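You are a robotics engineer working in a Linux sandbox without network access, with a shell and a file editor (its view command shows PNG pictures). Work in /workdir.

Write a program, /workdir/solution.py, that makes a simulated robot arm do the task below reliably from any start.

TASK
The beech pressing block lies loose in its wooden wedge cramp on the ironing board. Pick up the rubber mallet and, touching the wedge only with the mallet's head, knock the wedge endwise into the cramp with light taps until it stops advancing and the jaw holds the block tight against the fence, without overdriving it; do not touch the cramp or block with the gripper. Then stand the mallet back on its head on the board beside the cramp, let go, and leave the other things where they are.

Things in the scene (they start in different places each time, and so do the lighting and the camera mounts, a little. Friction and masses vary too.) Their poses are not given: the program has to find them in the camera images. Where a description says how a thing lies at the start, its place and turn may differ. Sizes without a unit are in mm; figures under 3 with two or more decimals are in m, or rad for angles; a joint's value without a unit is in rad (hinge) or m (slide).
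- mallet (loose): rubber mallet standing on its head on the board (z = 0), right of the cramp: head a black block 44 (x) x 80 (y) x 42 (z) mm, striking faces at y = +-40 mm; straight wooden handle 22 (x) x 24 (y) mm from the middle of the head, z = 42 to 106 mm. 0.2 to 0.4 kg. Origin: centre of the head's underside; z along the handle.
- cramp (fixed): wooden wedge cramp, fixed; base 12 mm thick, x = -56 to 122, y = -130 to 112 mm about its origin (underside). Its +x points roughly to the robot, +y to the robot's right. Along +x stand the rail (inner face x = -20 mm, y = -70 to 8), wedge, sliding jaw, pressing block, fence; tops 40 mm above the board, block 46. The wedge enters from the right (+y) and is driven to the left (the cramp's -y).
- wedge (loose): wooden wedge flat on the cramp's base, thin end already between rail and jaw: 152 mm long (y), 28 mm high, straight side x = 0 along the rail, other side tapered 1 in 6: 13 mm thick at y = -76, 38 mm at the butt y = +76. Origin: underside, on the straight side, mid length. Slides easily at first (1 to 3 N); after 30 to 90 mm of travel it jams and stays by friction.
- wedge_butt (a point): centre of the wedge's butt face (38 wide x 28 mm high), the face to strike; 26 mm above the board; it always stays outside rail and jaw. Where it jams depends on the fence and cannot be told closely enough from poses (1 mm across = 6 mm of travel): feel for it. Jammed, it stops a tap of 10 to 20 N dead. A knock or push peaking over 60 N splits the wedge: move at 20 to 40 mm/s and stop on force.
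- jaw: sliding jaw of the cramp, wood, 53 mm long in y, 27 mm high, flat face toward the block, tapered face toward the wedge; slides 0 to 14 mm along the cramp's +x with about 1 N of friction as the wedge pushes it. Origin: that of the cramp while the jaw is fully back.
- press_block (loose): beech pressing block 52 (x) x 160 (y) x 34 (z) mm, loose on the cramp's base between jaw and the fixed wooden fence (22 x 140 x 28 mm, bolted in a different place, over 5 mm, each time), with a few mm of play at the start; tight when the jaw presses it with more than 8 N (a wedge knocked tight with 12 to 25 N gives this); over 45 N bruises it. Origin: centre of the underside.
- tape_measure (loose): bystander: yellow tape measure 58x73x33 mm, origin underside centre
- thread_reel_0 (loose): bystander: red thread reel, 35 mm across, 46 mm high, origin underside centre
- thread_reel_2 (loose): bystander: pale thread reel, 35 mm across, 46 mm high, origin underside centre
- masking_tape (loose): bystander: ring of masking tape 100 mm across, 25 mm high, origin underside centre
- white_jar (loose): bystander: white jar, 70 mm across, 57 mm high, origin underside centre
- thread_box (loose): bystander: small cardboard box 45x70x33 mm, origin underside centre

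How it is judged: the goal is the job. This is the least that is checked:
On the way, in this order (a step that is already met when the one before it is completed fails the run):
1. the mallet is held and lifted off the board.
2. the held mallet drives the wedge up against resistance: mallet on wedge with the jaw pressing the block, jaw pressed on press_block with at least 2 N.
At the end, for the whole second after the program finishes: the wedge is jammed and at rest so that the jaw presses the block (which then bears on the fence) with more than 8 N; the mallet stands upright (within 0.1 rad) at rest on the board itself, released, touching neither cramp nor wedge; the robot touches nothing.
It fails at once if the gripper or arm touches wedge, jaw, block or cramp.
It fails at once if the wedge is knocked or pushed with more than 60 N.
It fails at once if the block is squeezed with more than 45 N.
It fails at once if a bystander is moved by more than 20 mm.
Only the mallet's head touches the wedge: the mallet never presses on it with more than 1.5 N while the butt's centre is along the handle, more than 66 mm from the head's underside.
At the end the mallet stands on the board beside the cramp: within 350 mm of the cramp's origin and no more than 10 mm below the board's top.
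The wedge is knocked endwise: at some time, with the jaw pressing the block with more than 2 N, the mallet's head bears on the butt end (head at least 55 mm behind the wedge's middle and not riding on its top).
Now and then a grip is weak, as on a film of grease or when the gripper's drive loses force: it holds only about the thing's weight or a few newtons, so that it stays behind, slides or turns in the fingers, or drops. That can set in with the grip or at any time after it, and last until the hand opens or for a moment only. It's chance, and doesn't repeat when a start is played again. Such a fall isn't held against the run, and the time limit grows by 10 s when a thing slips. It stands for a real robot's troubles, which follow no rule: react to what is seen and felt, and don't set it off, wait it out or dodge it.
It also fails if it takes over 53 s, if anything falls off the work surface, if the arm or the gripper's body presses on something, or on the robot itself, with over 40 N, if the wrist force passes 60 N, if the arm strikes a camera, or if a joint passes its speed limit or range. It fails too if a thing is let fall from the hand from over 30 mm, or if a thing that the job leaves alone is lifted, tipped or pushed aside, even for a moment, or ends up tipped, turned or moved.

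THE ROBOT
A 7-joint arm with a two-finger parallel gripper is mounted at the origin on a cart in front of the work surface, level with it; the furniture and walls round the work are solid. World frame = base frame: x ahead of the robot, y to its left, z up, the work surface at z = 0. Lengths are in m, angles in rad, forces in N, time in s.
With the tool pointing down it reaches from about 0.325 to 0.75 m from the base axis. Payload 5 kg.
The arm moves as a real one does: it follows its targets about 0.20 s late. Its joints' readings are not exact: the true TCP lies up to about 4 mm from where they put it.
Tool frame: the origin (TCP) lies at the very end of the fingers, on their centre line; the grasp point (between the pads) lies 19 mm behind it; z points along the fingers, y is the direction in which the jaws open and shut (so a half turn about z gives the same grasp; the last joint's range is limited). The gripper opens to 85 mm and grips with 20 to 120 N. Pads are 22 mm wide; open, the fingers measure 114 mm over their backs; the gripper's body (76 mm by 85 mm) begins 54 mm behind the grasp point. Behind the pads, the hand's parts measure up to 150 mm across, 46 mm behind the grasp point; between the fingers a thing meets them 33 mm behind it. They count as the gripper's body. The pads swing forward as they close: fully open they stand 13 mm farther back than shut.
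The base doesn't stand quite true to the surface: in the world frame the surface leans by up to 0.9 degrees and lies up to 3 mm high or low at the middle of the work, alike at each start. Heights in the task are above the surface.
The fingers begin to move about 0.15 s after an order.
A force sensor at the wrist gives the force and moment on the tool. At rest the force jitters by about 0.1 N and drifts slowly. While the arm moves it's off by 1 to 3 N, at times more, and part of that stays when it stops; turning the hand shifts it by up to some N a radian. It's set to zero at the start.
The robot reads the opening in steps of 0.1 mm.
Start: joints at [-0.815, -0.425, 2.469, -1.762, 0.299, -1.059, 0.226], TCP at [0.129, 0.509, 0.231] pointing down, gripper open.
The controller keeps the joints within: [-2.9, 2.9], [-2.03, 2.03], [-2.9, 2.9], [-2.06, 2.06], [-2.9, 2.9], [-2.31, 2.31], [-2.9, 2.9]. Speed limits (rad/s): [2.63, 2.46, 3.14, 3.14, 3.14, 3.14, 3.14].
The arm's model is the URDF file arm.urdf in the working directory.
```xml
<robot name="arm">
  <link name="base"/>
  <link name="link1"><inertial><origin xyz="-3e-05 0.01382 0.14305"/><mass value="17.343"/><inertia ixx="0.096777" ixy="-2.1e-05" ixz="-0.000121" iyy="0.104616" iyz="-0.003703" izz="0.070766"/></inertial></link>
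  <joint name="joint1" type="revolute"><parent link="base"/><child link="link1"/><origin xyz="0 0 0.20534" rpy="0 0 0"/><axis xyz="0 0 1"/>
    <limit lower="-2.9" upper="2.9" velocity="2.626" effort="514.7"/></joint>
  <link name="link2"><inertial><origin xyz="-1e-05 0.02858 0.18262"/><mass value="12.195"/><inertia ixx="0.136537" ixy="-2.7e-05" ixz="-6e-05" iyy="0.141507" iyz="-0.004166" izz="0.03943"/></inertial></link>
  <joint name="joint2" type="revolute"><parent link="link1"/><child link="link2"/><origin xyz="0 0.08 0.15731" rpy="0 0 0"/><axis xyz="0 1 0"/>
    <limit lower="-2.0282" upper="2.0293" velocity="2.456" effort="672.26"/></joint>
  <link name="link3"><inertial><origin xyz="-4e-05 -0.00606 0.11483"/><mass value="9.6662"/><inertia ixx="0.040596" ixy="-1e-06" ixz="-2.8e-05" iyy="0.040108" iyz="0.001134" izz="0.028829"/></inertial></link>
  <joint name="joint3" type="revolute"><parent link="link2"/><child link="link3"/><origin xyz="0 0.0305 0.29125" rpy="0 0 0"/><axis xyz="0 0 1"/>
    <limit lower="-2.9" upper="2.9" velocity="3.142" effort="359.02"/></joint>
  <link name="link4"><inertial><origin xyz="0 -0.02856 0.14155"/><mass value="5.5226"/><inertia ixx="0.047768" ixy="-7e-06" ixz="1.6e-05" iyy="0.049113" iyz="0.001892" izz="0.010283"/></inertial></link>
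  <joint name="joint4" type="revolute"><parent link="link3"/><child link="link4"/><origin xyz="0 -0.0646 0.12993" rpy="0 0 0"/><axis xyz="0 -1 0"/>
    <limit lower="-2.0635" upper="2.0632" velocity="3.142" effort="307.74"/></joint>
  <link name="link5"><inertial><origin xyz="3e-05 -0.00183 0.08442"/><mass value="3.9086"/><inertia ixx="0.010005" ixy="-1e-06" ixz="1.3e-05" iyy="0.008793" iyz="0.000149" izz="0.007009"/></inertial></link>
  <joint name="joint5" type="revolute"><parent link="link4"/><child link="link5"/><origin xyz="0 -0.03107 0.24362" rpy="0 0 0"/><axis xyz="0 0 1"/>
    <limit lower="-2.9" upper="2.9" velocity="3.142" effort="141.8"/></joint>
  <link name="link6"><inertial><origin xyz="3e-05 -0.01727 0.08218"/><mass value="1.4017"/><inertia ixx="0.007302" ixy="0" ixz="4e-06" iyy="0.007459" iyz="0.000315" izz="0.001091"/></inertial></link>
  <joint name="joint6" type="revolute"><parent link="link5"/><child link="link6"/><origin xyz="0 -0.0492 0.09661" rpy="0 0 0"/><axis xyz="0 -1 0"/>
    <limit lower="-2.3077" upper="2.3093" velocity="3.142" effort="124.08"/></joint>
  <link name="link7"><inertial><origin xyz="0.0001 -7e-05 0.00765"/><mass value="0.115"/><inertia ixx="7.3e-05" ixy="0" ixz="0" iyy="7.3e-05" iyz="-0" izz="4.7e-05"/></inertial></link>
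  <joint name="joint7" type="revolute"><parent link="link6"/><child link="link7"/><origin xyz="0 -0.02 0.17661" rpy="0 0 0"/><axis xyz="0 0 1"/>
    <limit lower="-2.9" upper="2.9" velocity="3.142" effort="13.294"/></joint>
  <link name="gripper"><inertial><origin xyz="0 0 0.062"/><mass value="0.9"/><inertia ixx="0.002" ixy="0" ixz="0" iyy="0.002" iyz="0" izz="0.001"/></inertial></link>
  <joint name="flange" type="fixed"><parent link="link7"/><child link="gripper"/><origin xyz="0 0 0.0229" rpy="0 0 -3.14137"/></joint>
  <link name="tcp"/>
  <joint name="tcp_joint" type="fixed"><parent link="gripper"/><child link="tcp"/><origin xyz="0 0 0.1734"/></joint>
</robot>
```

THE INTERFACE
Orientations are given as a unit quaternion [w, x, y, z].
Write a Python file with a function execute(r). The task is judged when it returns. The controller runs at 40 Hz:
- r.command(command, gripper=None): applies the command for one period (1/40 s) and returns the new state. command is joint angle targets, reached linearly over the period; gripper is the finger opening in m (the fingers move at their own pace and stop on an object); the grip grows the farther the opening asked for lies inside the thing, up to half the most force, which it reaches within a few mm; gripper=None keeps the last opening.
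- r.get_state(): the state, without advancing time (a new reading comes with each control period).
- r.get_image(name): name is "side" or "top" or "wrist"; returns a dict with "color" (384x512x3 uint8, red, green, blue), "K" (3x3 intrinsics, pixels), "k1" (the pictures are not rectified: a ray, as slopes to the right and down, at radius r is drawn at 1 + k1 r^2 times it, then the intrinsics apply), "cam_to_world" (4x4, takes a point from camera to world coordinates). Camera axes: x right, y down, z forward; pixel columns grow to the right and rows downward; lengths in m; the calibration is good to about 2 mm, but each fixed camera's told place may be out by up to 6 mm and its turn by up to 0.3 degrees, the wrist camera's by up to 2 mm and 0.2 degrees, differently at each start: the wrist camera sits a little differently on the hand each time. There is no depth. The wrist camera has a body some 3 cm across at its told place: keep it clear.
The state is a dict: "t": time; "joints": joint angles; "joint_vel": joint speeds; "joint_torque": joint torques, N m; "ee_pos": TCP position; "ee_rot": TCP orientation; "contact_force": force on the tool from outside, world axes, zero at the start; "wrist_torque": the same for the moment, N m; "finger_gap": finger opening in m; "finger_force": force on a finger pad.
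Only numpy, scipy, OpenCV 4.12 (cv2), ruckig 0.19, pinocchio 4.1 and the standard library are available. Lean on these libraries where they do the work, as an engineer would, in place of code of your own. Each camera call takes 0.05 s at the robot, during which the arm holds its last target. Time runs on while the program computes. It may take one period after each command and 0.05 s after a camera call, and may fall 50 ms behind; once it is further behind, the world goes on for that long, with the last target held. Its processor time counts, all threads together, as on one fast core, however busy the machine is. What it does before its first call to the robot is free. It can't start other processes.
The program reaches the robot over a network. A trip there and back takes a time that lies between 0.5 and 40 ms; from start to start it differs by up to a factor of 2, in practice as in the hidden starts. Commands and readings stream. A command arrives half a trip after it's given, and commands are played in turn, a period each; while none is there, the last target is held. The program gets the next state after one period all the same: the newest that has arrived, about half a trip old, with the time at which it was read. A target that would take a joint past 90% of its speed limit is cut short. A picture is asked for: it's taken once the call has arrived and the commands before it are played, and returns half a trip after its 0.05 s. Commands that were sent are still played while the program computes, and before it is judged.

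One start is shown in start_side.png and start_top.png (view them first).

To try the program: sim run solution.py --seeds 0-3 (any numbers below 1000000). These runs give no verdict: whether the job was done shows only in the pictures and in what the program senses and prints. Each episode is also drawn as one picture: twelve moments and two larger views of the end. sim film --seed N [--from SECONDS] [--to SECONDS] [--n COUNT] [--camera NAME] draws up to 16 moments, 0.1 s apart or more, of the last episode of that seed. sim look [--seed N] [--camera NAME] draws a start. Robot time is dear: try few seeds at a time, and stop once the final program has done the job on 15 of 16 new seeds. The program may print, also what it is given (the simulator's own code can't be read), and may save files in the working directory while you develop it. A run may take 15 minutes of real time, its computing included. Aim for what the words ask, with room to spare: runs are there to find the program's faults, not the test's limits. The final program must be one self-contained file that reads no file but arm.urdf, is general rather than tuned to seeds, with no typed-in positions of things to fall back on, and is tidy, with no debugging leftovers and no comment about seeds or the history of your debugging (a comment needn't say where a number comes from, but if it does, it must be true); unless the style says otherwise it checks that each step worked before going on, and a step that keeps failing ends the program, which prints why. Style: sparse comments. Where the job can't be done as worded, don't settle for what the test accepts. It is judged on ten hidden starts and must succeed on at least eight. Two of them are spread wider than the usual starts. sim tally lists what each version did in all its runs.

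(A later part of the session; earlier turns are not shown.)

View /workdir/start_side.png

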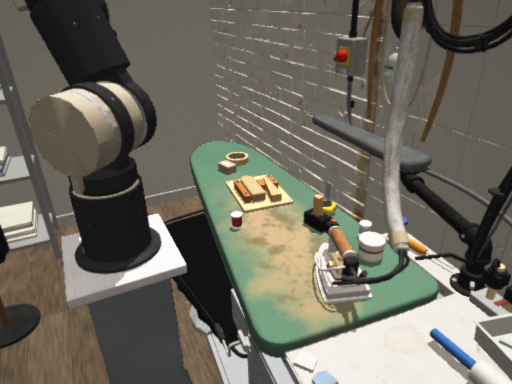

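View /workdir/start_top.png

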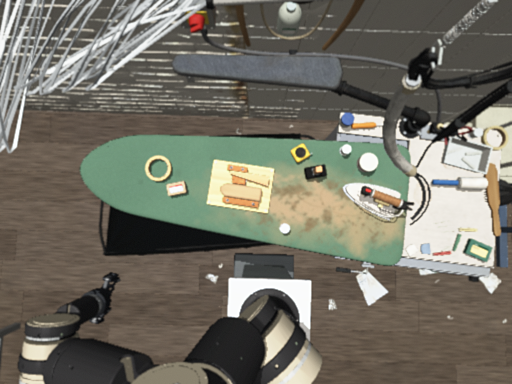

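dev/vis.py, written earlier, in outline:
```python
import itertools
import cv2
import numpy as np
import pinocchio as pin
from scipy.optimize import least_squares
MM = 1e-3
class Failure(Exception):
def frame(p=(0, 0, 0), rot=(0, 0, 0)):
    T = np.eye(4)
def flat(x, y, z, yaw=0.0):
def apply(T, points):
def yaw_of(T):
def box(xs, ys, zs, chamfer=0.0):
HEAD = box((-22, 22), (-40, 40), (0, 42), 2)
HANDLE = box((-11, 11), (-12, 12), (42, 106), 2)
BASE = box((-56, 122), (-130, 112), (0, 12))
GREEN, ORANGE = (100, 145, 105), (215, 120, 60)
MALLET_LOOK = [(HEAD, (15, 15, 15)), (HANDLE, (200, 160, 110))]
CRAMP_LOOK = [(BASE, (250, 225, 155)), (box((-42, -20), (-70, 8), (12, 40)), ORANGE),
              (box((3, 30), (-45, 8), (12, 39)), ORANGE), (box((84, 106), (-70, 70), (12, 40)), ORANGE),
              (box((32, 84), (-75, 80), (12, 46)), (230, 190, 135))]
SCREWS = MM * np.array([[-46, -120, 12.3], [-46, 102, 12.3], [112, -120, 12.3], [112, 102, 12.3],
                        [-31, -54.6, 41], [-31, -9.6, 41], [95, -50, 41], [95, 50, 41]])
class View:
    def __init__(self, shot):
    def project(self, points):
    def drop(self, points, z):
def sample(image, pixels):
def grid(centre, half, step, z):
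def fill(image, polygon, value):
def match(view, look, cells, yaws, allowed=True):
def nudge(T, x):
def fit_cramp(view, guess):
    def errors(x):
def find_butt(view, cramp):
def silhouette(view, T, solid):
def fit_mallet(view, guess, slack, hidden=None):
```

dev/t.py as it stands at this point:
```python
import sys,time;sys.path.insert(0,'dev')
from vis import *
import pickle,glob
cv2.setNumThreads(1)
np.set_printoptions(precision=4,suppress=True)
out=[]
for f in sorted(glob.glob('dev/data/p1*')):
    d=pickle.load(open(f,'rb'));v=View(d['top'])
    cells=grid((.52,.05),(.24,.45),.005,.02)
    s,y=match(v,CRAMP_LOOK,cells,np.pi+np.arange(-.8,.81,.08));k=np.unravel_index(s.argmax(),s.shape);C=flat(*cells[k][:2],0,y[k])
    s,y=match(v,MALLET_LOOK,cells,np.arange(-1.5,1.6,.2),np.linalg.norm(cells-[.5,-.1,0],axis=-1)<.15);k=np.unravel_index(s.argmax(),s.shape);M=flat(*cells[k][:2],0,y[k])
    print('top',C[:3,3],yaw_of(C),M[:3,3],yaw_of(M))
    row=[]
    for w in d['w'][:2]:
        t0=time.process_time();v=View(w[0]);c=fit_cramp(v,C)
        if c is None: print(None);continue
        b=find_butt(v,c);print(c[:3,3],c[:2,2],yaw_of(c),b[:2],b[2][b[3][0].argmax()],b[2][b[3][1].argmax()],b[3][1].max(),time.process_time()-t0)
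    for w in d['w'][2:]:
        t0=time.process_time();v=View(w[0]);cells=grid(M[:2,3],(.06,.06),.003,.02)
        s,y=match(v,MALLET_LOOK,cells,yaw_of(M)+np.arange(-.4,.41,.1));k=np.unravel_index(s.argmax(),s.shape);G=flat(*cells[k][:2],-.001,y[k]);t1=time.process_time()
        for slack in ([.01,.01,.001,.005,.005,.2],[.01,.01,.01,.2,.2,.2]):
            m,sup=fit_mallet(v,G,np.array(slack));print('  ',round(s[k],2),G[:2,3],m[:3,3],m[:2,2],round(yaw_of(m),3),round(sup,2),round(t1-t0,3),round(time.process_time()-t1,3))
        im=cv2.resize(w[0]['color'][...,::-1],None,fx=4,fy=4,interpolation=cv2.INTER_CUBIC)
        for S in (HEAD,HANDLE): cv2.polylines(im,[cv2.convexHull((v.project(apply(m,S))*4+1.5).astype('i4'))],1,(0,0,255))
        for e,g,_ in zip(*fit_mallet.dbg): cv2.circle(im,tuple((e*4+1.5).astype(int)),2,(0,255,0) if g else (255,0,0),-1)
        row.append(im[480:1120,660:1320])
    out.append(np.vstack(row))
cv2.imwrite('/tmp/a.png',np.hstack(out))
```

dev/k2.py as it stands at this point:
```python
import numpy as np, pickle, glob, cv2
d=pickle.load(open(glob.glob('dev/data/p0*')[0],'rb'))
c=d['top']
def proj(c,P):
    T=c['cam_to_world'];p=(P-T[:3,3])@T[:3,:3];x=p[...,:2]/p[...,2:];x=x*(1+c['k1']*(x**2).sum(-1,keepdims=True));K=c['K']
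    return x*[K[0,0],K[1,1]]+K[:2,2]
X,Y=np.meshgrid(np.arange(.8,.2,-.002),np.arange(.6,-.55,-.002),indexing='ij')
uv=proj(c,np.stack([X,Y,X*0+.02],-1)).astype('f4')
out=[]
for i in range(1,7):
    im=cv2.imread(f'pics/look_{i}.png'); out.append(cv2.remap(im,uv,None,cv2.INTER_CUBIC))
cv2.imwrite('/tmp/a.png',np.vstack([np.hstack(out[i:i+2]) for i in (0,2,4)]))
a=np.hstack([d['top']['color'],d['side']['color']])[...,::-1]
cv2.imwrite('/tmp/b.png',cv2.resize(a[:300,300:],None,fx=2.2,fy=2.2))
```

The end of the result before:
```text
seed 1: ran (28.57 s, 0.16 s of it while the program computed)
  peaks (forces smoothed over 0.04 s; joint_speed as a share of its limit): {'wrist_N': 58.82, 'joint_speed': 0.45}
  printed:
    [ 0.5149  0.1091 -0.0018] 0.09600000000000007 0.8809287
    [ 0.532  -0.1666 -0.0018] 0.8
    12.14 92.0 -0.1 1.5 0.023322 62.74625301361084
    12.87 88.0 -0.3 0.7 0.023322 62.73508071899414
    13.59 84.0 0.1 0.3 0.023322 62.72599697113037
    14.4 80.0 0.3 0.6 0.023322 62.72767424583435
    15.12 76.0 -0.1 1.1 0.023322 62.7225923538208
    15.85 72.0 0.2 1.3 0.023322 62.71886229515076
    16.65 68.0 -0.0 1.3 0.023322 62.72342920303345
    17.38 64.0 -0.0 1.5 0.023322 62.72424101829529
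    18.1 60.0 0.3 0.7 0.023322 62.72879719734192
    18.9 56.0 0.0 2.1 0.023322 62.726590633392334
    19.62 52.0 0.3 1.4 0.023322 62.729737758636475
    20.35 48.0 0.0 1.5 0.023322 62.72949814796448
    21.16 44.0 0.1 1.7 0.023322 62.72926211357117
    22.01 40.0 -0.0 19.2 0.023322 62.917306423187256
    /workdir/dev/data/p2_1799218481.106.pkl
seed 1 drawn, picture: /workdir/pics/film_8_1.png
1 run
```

```bash
cd /workdir; cat > dev/plot.py <<'E'
import numpy as np,cv2
def plot(t,series,w=1500,h=200):
    rows=[]
    for name,Y in series:
        Y=np.asarray(Y,float).reshape(len(t),-1);lo,hi=Y.min(),Y.max()+1e-9;im=np.full((h,w,3),255,'u1')
        X=(t-t[0])/(t[-1]-t[0])*(w-1)
        for s in np.arange(np.ceil(t[0]),t[-1]): x=int((s-t[0])/(t[-1]-t[0])*(w-1));cv2.line(im,(x,0),(x,h),(225,225,225));cv2.putText(im,str(int(s)),(x,h-3),0,.35,(0,0,0))
        if lo<0<hi: y=int(h-10-(0-lo)/(hi-lo)*(h-25));cv2.line(im,(0,y),(w,y),(200,200,200))
        for y,c in zip(Y.T,[(0,0,255),(0,150,0),(255,0,0),(0,0,0)]): cv2.polylines(im,[np.c_[X,h-10-(y-lo)/(hi-lo)*(h-25)].astype('i4')],0,c)
        cv2.putText(im,f'{name} [{lo:.4g},{hi:.4g}]',(5,12),0,.45,(0,0,0));rows.append(im)
    return np.vstack(rows)
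E
cat > dev/t.py <<'E'
import sys;sys.path.insert(0,'dev')
from plot import *
import pickle,glob,pinocchio as pin
np.set_printoptions(precision=2,suppress=True,linewidth=200)
d=pickle.load(open(sorted(glob.glob('dev/data/p2*'))[-1],'rb'))
m=pin.buildModelFromUrdf('arm.urdf');D=m.createData();f=m.getFrameId('tcp')
def fk(q): pin.framesForwardKinematics(m,D,q);return D.oMf[f].translation.copy()
L=d['log'];g=lambda k:np.array([l[2][k] for l in L]);t=g('t');c=np.array([fk(l[0]) for l in L]);p=g('ee_pos');F=g('contact_force');Tq=g('wrist_torque')
cv2.imwrite('/tmp/a.png',plot(t,[('F',np.clip(F,-8,8)),('T',np.clip(Tq,-1,1)),('z',np.c_[c[:,2],p[:,2]]),('ff',g('finger_force')),('gap',g('finger_gap'))]))
ax=np.array([.24,-.97,0])
for i in np.flatnonzero((t>21.1)&(t<22.1)): print(round(t[i],3),round(c[i]@ax*1e3,2),round(p[i]@ax*1e3,2),F[i],Tq[i],L[i][2]['finger_gap'])
print()
k=np.abs(F[:,2]).argmax()
for i in range(k-45,k+10,2): print(round(t[i],3),round(c[i,2]*1e3,2),round(p[i,2]*1e3,2),F[i],L[i][2]['finger_gap'])
I=[i[1]['color'][...,::-1] for i in d['img'][1:]];print(len(I))
I=[I[k] for k in (0,1,2,3,4,5,6,-3,-1)]
cv2.imwrite('/tmp/b.png',np.vstack([np.hstack(I[i:i+3]) for i in (0,3,6)]))
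E
python3 dev/t.py
```

View /tmp/a.png

View /tmp/b.png

```text
21.108 105.69 103.82 [-0.41  0.11 -3.32] [-0. -0.  0.] 0.023322
21.133 105.69 104.3 [-0.64  0.19 -3.55] [ 0.  0. -0.] 0.023322
21.158 105.69 104.74 [-0.37 -0.05 -3.7 ] [-0.01  0.01  0.  ] 0.023322
21.183 104.94 105.11 [-0.63 -0.14 -3.93] [-0.02  0.01 -0.01] 0.023322
21.208 104.19 105.41 [-0.59 -0.11 -3.57] [-0.01  0.01 -0.  ] 0.023322
21.233 103.44 105.64 [-0.65 -0.23 -3.64] [-0.01  0.   -0.  ] 0.023322
21.258 102.69 105.78 [-0.44 -0.04 -3.46] [-0.02 -0.    0.  ] 0.023322
21.283 101.94 105.84 [-0.31 -0.13 -3.45] [-0.01 -0.    0.  ] 0.023322
21.308 101.2 105.82 [-0.42  0.17 -3.38] [ 0.01 -0.01  0.  ] 0.023322
21.333 100.45 105.77 [-0.45 -0.18 -3.36] [-0.03  0.01  0.  ] 0.023322
21.358 99.7 105.61 [-0.48 -0.21 -3.48] [-0.02 -0.   -0.  ] 0.023322
21.383 98.95 105.32 [-0.5  -0.54 -3.43] [-0.03 -0.    0.  ] 0.023322
21.408 98.2 104.91 [-0.48 -0.61 -3.2 ] [-0.02  0.    0.  ] 0.023322
21.433 97.7 104.35 [-0.18 -0.33 -3.09] [-0.03 -0.01  0.  ] 0.023322
21.458 97.7 103.65 [-0.51 -0.16 -3.04] [-0.02 -0.02  0.  ] 0.023322
21.483 97.7 102.86 [-0.37 -0.17 -3.77] [-0.01 -0.01 -0.  ] 0.023322
21.508 97.7 102.0 [-0.78 -0.05 -3.88] [-0.01 -0.01 -0.  ] 0.023322
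21.533 97.7 101.2 [-0.13 -1.03 -2.45] [-0.27 -0.22 -0.04] 0.023322
21.558 98.7 100.67 [  2.85 -15.07   6.26] [-3.29 -0.84 -0.08] 0.023322
21.583 99.7 100.49 [  1.29 -16.96   3.41] [-3.85 -0.41 -0.  ] 0.023322
21.608 100.7 100.37 [  0.6  -16.69  -2.29] [-3.93 -0.31  0.01] 0.023322
21.633 101.7 100.18 [  2.   -19.02  -3.19] [-4.59 -0.58 -0.01] 0.023322
21.658 102.69 100.1 [  2.2  -19.2   -4.79] [-4.75 -0.69 -0.03] 0.023322
21.683 103.69 100.11 [  1.96 -18.31  -6.11] [-4.56 -0.6  -0.01] 0.023322
21.708 104.69 100.14 [  1.39 -16.15  -7.33] [-4.07 -0.53 -0.01] 0.023322
21.733 105.69 100.28 [  0.77 -11.79  -9.64] [-3.04 -0.35 -0.01] 0.023322
21.758 106.69 100.53 [ 0.33 -6.13 -6.52] [-1.6  -0.23 -0.03] 0.023322
21.783 106.69 100.79 [-0.18 -1.04 -3.78] [-0.23 -0.04 -0.01] 0.023322
21.808 106.69 100.99 [-0.55  0.22 -2.93] [ 0.03  0.02 -0.  ] 0.023322
21.833 106.69 101.32 [-0.46  0.38 -2.96] [0.05 0.02 0.  ] 0.023322
21.858 106.69 101.84 [-0.67  0.14 -2.84] [ 0.03  0.01 -0.  ] 0.023322
21.883 106.69 102.48 [-0.79 -0.11 -3.22] [ 0.02 -0.    0.  ] 0.023322
21.908 106.69 103.18 [-1.02 -0.37 -3.19] [ 0.01 -0.01  0.  ] 0.023322
21.933 106.69 103.88 [-0.25  0.14 -3.55] [ 0.01 -0.01  0.  ] 0.023322
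21.958 106.69 104.55 [-0.48 -0.06 -3.49] [-0.01 -0.01 -0.  ] 0.023322
21.983 106.69 105.13 [-0.76 -0.51 -3.34] [-0.  0. -0.] 0.023322
22.008 106.69 105.62 [-0.52 -0.06 -3.74] [-0.01 -0.   -0.  ] 0.023322
22.033 106.74 106.0 [-0.51 -0.08 -3.58] [-0.02  0.    0.  ] 0.023322
22.058 107.04 106.29 [-0.3  -0.31 -3.43] [-0.02 -0.   -0.  ] 0.023322
22.083 107.79 106.48 [-0.31 -0.07 -3.38] [-0.02  0.    0.  ] 0.023322

24.308 64.05 67.79 [-0.13 -0.31 -3.03] 0.023322
24.358 63.33 66.87 [-0.47 -0.36 -3.36] 0.023322
24.408 62.68 65.99 [-0.45  0.14 -3.46] 0.023322
24.458 62.11 65.15 [-0.39 -0.14 -3.02] 0.023322
24.508 61.61 64.37 [-0.09 -0.06 -3.48] 0.023322
24.558 61.2 63.66 [-0.74  0.05 -3.36] 0.023322
24.608 60.88 63.01 [-0.32  0.07 -3.3 ] 0.023322
24.658 60.62 62.43 [-0.47  0.2  -3.5 ] 0.023322
24.708 60.45 62.1 [-6.77 -1.77 31.68] 0.023322
24.758 60.33 62.1 [-6.28  1.99 28.11] 0.023322
24.808 60.27 62.08 [-9.16  1.94 36.85] 0.023322
24.858 60.24 62.05 [-11.31   1.62  45.91] 0.023322
24.908 60.24 62.04 [-12.     1.89  47.54] 0.023322
24.958 60.24 62.03 [-12.59   2.19  50.39] 0.023322
25.008 60.24 62.02 [-13.07   2.25  52.51] 0.023322
25.058 60.24 62.02 [-13.56   2.6   53.85] 0.023322
25.108 60.24 62.01 [-13.72   2.73  55.1 ] 0.023322
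25.158 60.24 62.01 [-13.9    2.93  55.9 ] 0.023322
25.208 60.24 62.01 [-14.06   3.01  56.45] 0.023322
25.258 60.24 62.01 [-14.08   3.07  56.84] 0.023322
25.308 60.24 62.01 [-14.08   3.11  57.04] 0.023322
25.358 60.24 62.01 [-14.2    3.21  57.12] 0.023322
25.408 60.24 62.01 [-14.2    3.2   57.19] 0.023322
25.458 60.24 62.01 [-14.24   3.19  57.28] 0.023322
25.508 60.24 61.78 [-0.71 -0.11 -1.  ] 0.025806
25.558 60.24 61.24 [-0.18 -0.13 -0.17] 0.032844
25.608 60.24 60.76 [-0.4   0.26  0.18] 0.040296
25.658 60.24 60.56 [-0.52 -0.    0.08] 0.047748
12
```

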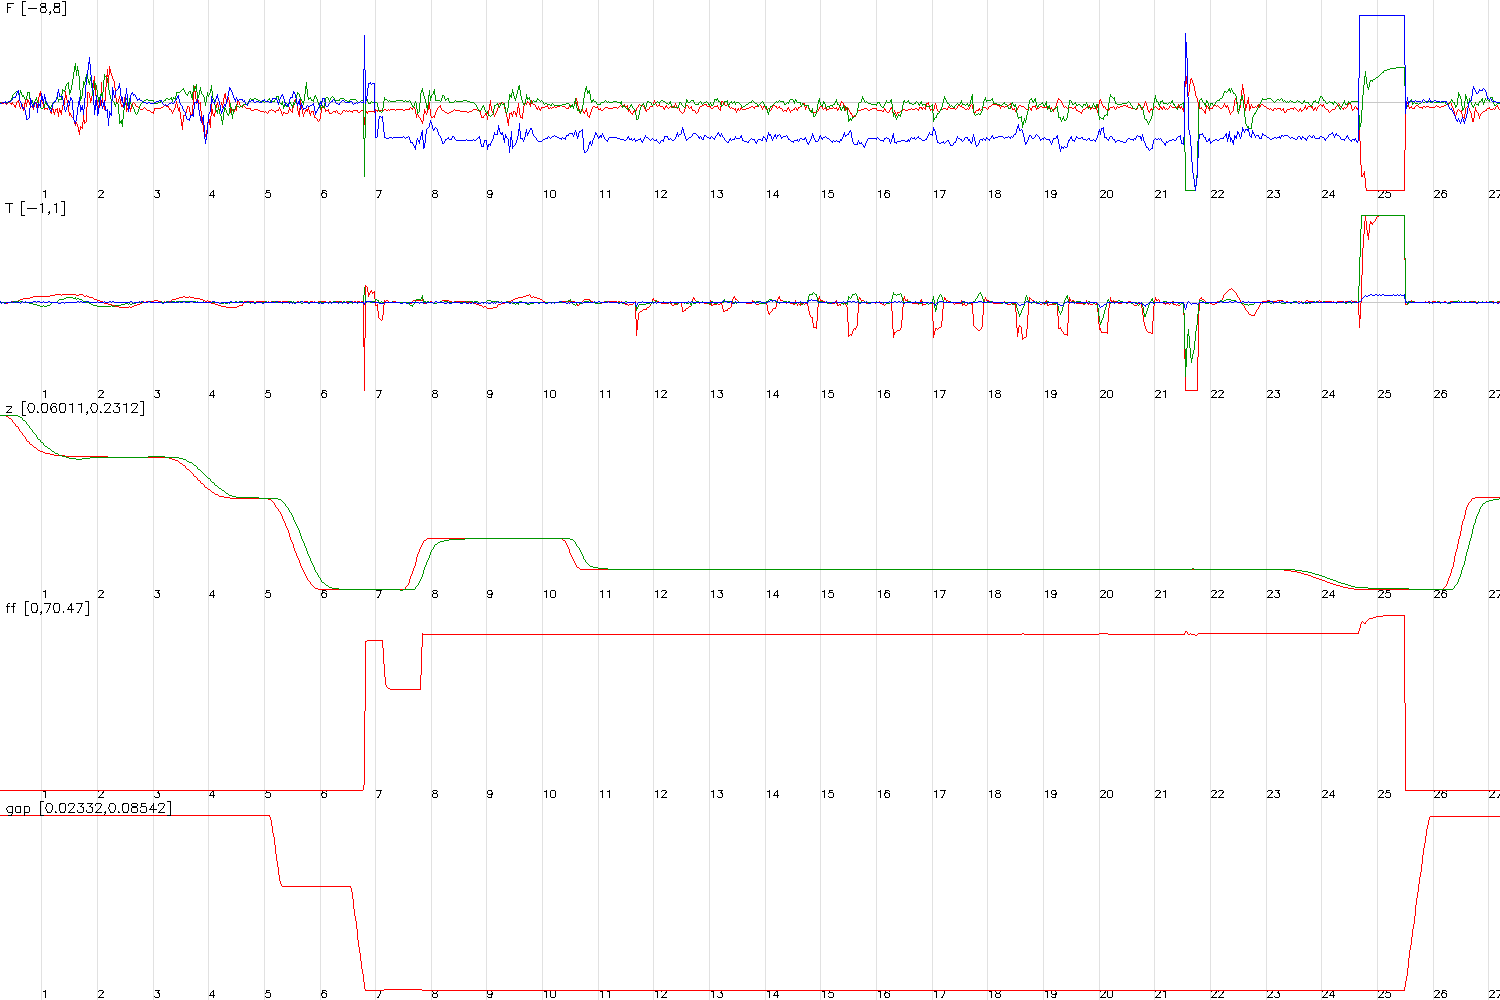

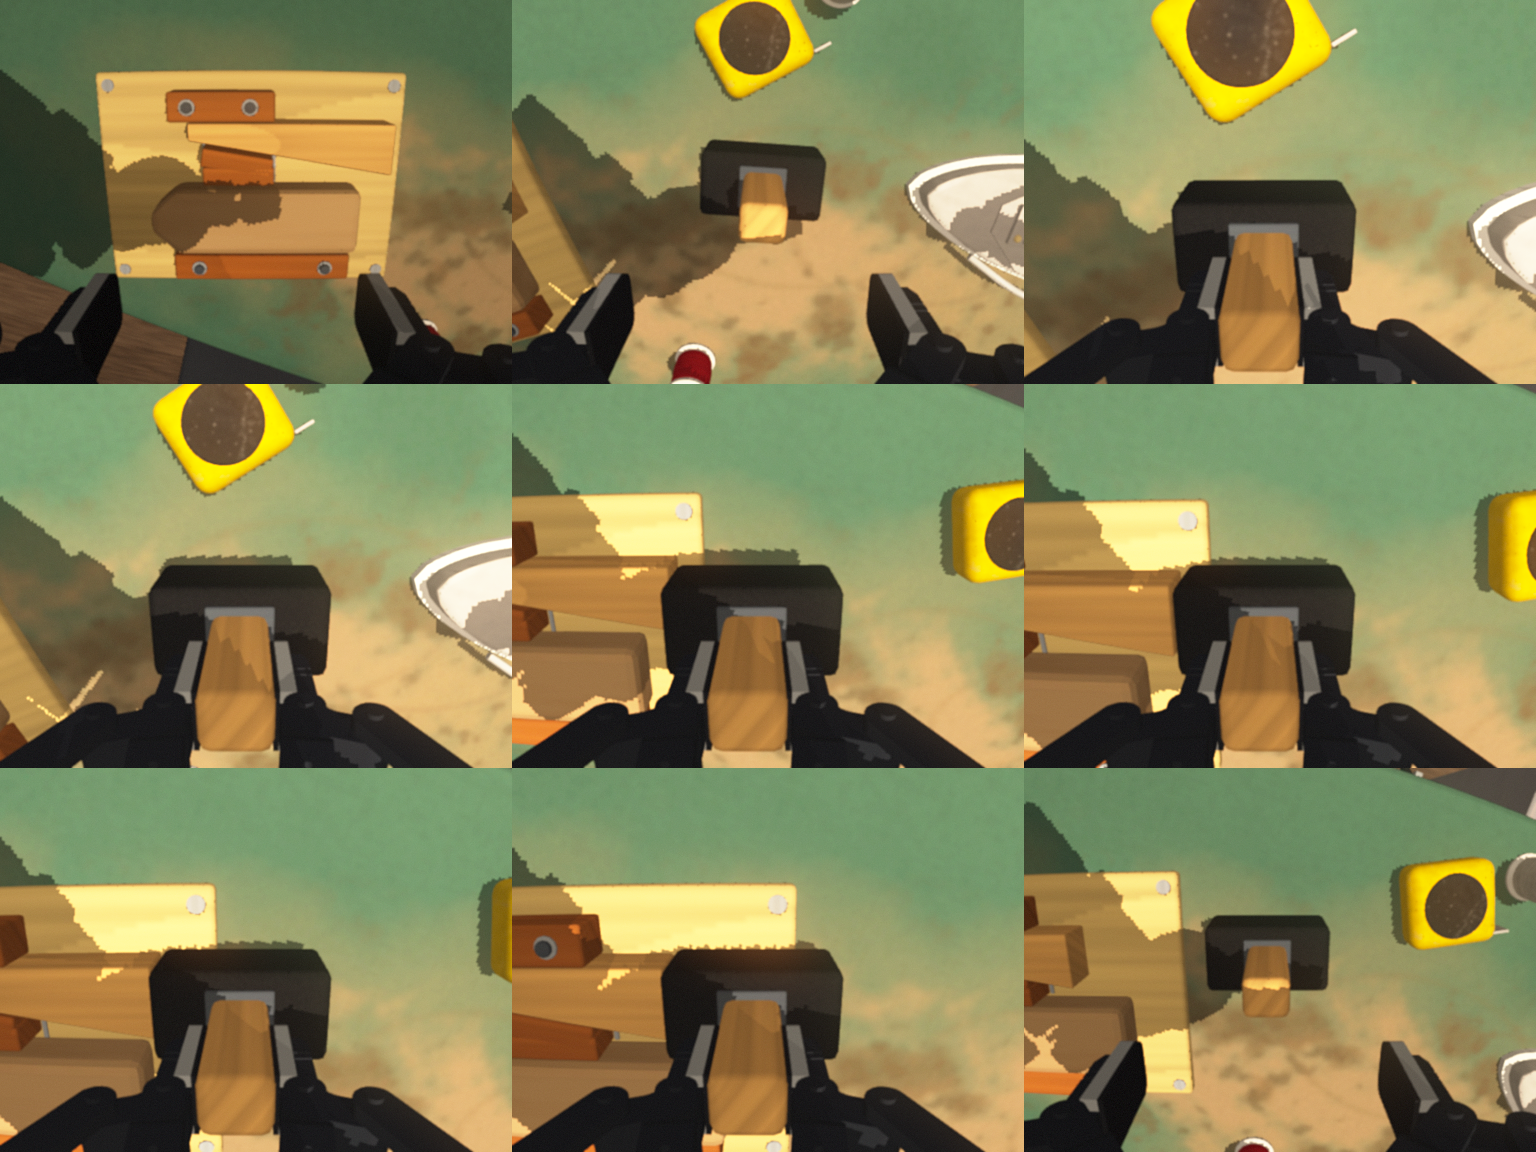

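```bash
cd /workdir; cat > dev/t.py <<'E'
import sys,time;sys.path.insert(0,'dev')
from vis import *
from plot import *
import pickle,glob
np.set_printoptions(precision=2,suppress=True,linewidth=200)
d=pickle.load(open(sorted(glob.glob('dev/data/p2*'))[-1],'rb'))
m=pin.buildModelFromUrdf('arm.urdf');D=m.createData();f=m.getFrameId('tcp')
def fk(q): pin.framesForwardKinematics(m,D,q);return D.oMf[f].homogeneous.copy()
L=d['log'];g=lambda k:np.array([l[2][k] for l in L]);t=g('t');c=np.array([fk(l[0])[:3,3] for l in L]);p=g('ee_pos');F=g('contact_force')
for i in np.flatnonzero((t>6.65)&(t<8))[::2]: print(round(t[i],3),c[i]*1e3,p[i]*1e3,F[i],L[i][2]['finger_gap'],round(L[i][2]['finger_force'],1))
tt=np.arange(0,27,.002)
from scipy.signal import lfilter
def sim(x):
    u=np.stack([np.interp(tt-x[0],t,c[:,k]) for k in range(3)],1)-c[0]
    for tau in x[1:]: a=np.exp(-.002/abs(tau));u=lfilter([1-a],[1,-a],u,axis=0)
    return np.stack([np.interp(t,tt,u[:,k]) for k in range(3)],1)+c[0]
w=(t>10)&(t<21.4)
s=least_squares(lambda x:(sim(x)-p)[w].ravel()*1e3,[.1,.06,.04]);print(s.x*1e3,s.fun.std())
G=flat(0,0,.062)@frame(rot=(0,np.pi,0));out=[]
for n,im,st in d['img'][3:-1]:
    v=View(im);T=fk(st['joints']);t0=time.process_time()
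    M,sup=fit_mallet(v,T@np.linalg.inv(G),np.array([.005,.003,.005,.03,.1,.03]))
    E=np.linalg.inv(T@np.linalg.inv(G))@M;print(round(st['t'],1),E[:3,3]*1e3,pin.log3(E[:3,:3])*57.3,round(sup,2),round(time.process_time()-t0,3),(np.linalg.inv(T)@v.T)[:3,3]*1e3)
    I=cv2.resize(im['color'][...,::-1],None,fx=3,fy=3,interpolation=cv2.INTER_CUBIC)
    for S in (HEAD,HANDLE): cv2.polylines(I,[cv2.convexHull((v.project(apply(M,S))*3+1).astype('i4'))],1,(0,0,255))
    for e,g,_ in zip(*fit_mallet.dbg): cv2.circle(I,tuple((e*3+1).astype(int)),2,(0,255,0) if g else (255,0,0),-1)
    out.append(I[480:,380:1060])
cv2.imwrite('/tmp/a.png',np.hstack([out[0],out[-2]]))
E
python3 dev/t.py
```

View /tmp/a.png

```text
6.675 [ 531.96 -166.63   60.17] [ 532.07 -166.58   60.32] [-0.76  0.11 -0.07] 0.043056 0.0
6.725 [ 531.96 -166.63   60.17] [ 532.04 -166.61   60.29] [-0.78  0.05  0.13] 0.035604 0.0
6.775 [ 531.96 -166.63   60.17] [ 532.02 -166.64   60.27] [-0.78  0.21 -0.03] 0.028013999999999997 0.1
6.825 [ 531.96 -166.63   60.17] [ 532.09 -166.75   60.22] [-0.76  0.16 -0.1 ] 0.023322 60.0
6.875 [ 531.96 -166.63   60.17] [ 532.09 -166.74   60.21] [-0.8  -0.11  1.77] 0.023322 60.1
6.925 [ 531.96 -166.63   60.17] [ 532.09 -166.74   60.21] [-0.85  0.06  1.68] 0.023322 60.1
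6.975 [ 531.96 -166.63   60.17] [ 532.09 -166.74   60.21] [-0.89 -0.01  1.77] 0.023322 60.1
7.025 [ 531.96 -166.63   60.17] [ 532.07 -166.7    60.16] [-0.87 -0.08 -3.07] 0.023322 60.2
7.075 [ 531.96 -166.63   60.17] [ 532.07 -166.69   60.14] [-0.75 -0.8  -1.25] 0.023322 60.3
7.125 [ 531.96 -166.63   60.17] [ 532.07 -166.69   60.14] [-0.71 -0.81 -1.25] 0.023322 60.3
7.175 [ 531.96 -166.63   60.17] [ 532.07 -166.67   60.13] [-0.63  0.24 -3.2 ] 0.023459999999999998 43.1
7.225 [ 531.96 -166.63   60.17] [ 532.06 -166.66   60.12] [-0.62  0.12 -3.31] 0.023597999999999997 41.0
7.275 [ 531.96 -166.63   60.17] [ 532.05 -166.65   60.12] [-0.6   0.06 -3.24] 0.023597999999999997 40.7
7.325 [ 531.96 -166.63   60.17] [ 532.06 -166.65   60.12] [-0.6   0.13 -3.18] 0.023597999999999997 40.6
7.375 [ 531.96 -166.63   60.17] [ 532.06 -166.64   60.12] [-0.67  0.21 -3.19] 0.023597999999999997 40.6
7.508 [ 531.96 -166.63   60.6 ] [ 532.06 -166.64   60.12] [-0.7  0.1 -3.1] 0.023597999999999997 40.6
7.558 [ 531.96 -166.63   63.06] [ 532.06 -166.64   60.12] [-0.62  0.11 -3.17] 0.023597999999999997 40.6
7.608 [ 531.96 -166.63   68.32] [ 532.06 -166.64   60.12] [-0.67  0.19 -3.18] 0.023597999999999997 40.6
7.658 [ 531.96 -166.63   76.04] [ 531.88 -166.57   60.35] [-0.65 -0.29 -3.63] 0.023597999999999997 40.6
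7.708 [ 531.96 -166.63   85.17] [ 531.08 -166.34   61.71] [-0.66  0.07 -4.27] 0.023597999999999997 40.6
7.758 [ 531.96 -166.63   94.3 ] [ 530.52 -166.32   64.99] [-0.97 -0.98 -3.26] 0.023597999999999997 40.6
7.808 [ 531.96 -166.63  102.01] [ 530.73 -166.57   70.4 ] [-1.49  0.76 -3.24] 0.023597999999999997 40.6
7.858 [ 531.96 -166.63  107.27] [ 531.26 -167.06   77.39] [-1.55  0.65 -4.18] 0.023322 62.5
7.908 [ 531.96 -166.63  109.74] [ 531.76 -167.53   85.03] [-1.14 -0.24 -2.51] 0.023322 62.5
7.958 [ 531.96 -166.63  110.17] [ 532.2  -167.85   92.36] [-0.    1.06 -2.17] 0.023322 62.5
[129.55  47.    47.  ] 0.36359186338210236
7.5 [ 1.14 -1.43 -1.89] [-0.12 -0.    0.16] 0.9 0.022 [  78.93    2.86 -143.36]
8.5 [ 2.15 -1.38 -4.01] [-0.09 -0.59  0.09] 0.9 0.021 [  78.92    2.91 -143.26]
10.3 [ 2.32 -1.15 -4.12] [-0.04 -0.53  0.06] 0.89 0.023 [  78.82    3.13 -143.37]
11.3 [ 2.11 -1.36 -3.99] [-0.06 -0.5   0.16] 0.9 0.022 [  78.94    2.87 -143.43]
13.7 [ 2.24 -1.91 -4.17] [-0.   -0.48  0.11] 0.91 0.022 [  78.93    2.22 -143.31]
15.9 [ 2.2  -1.86 -4.05] [-0.02 -0.49  0.12] 0.9 0.022 [  78.93    2.29 -143.32]
18.2 [ 2.23 -1.84 -4.08] [-0.01 -0.47  0.18] 0.9 0.022 [  78.92    2.3  -143.32]
20.4 [ 2.18 -1.9  -4.08] [-0.01 -0.44  0.06] 0.9 0.021 [  78.93    2.22 -143.32]
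23.0 [ 2.38 -1.01 -4.02] [-0.06 -0.51 -0.01] 0.9 0.021 [  78.65    3.38 -143.37]
```

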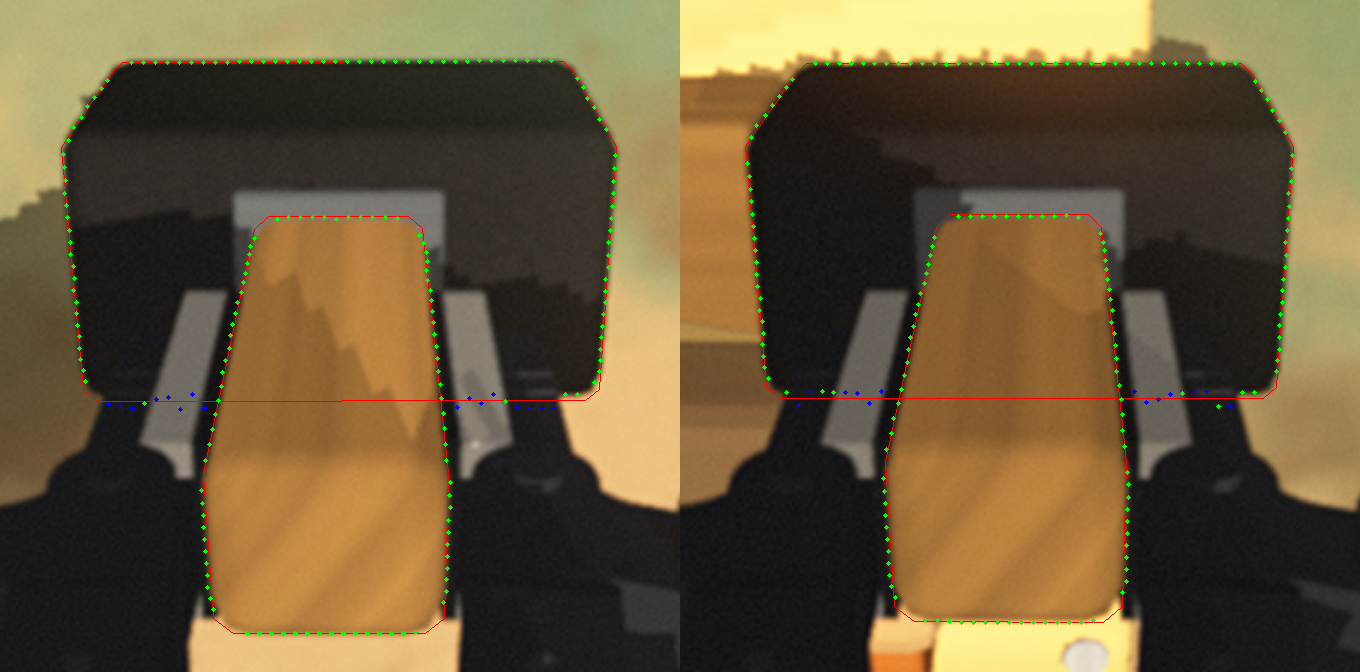

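```bash
cd /workdir; cat > dev/t.py <<'E'
import sys,time;sys.path.insert(0,'dev')
from vis import *
import pickle,glob
np.set_printoptions(precision=3,suppress=True,linewidth=200)
d=pickle.load(open(glob.glob('dev/data/p0*')[0],'rb'))
top,side=View(d['top']),View(d['side'])
tp=np.array([(1222,220),(1185,275),(1160,340),(1160,400),(1185,455),(1235,485)])/3
sp=np.array([(1232,35),(1205,200),(1178,350),(1160,480),(1160,620),(1180,730)])/3
def dens(p): return np.vstack([np.linspace(p[i],p[i+1],30) for i in range(len(p)-1)])
S=dens(sp);H=[]
for p in dens(tp)[::12]:
    r=top.T[:3,:3]@np.r_[(p-top.K[:2,2])/top.K[0,0],1];P=top.T[:3,3]+np.linspace(.7,1.4,300)[:,None]*r
    e=np.linalg.norm(side.project(P)[:,None]-S,axis=2).min(1);print(P[e.argmin()],round(e.min(),1))
F=sorted(glob.glob('dev/data/p1*'));out=[]
m=pin.buildModelFromUrdf('arm.urdf');D=m.createData()
for f in (F[0],F[2]):
    d=pickle.load(open(f,'rb'));pin.forwardKinematics(m,D,d['w'][3][1]['joints']);row=[]
    for n,sl in (('top2',np.s_[100:700,700:1300]),('side2',np.s_[0:600,700:1300])):
        v=View(d[n]);im=cv2.resize(d[n]['color'][...,::-1],None,fx=3,fy=3)
        c=D.oMi[6].translation;a=np.linspace(0,6.3,40)
        for R in (.05,.1): cv2.polylines(im,[(v.project(c+R*np.c_[np.cos(a),np.sin(a),0*a])*3).astype('i4')],0,(0,0,255))
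        row.append(im[sl])
    print(c);out.append(np.hstack(row))
cv2.imwrite('/tmp/a.png',np.vstack(out))
E
python3 dev/t.py
```

View /tmp/a.png

```text
[ 0.714 -0.298  0.582] 0.2
[ 0.71  -0.302  0.542] 0.4
[ 0.706 -0.305  0.5  ] 0.4
[ 0.7   -0.311  0.455] 0.2
[ 0.69  -0.319  0.407] 0.4
[ 0.681 -0.329  0.352] 0.0
[ 0.667 -0.344  0.307] 0.4
[ 0.653 -0.362  0.254] 0.2
[ 0.641 -0.389  0.195] 0.2
[ 0.634 -0.437  0.094] 0.1
[ 0.609 -0.45   0.088] 5.4
[ 0.59  -0.468  0.105] 4.9
[ 0.573 -0.486  0.121] 4.5
[ 0.593 -0.142  0.513]
[ 0.568 -0.166  0.513]
```

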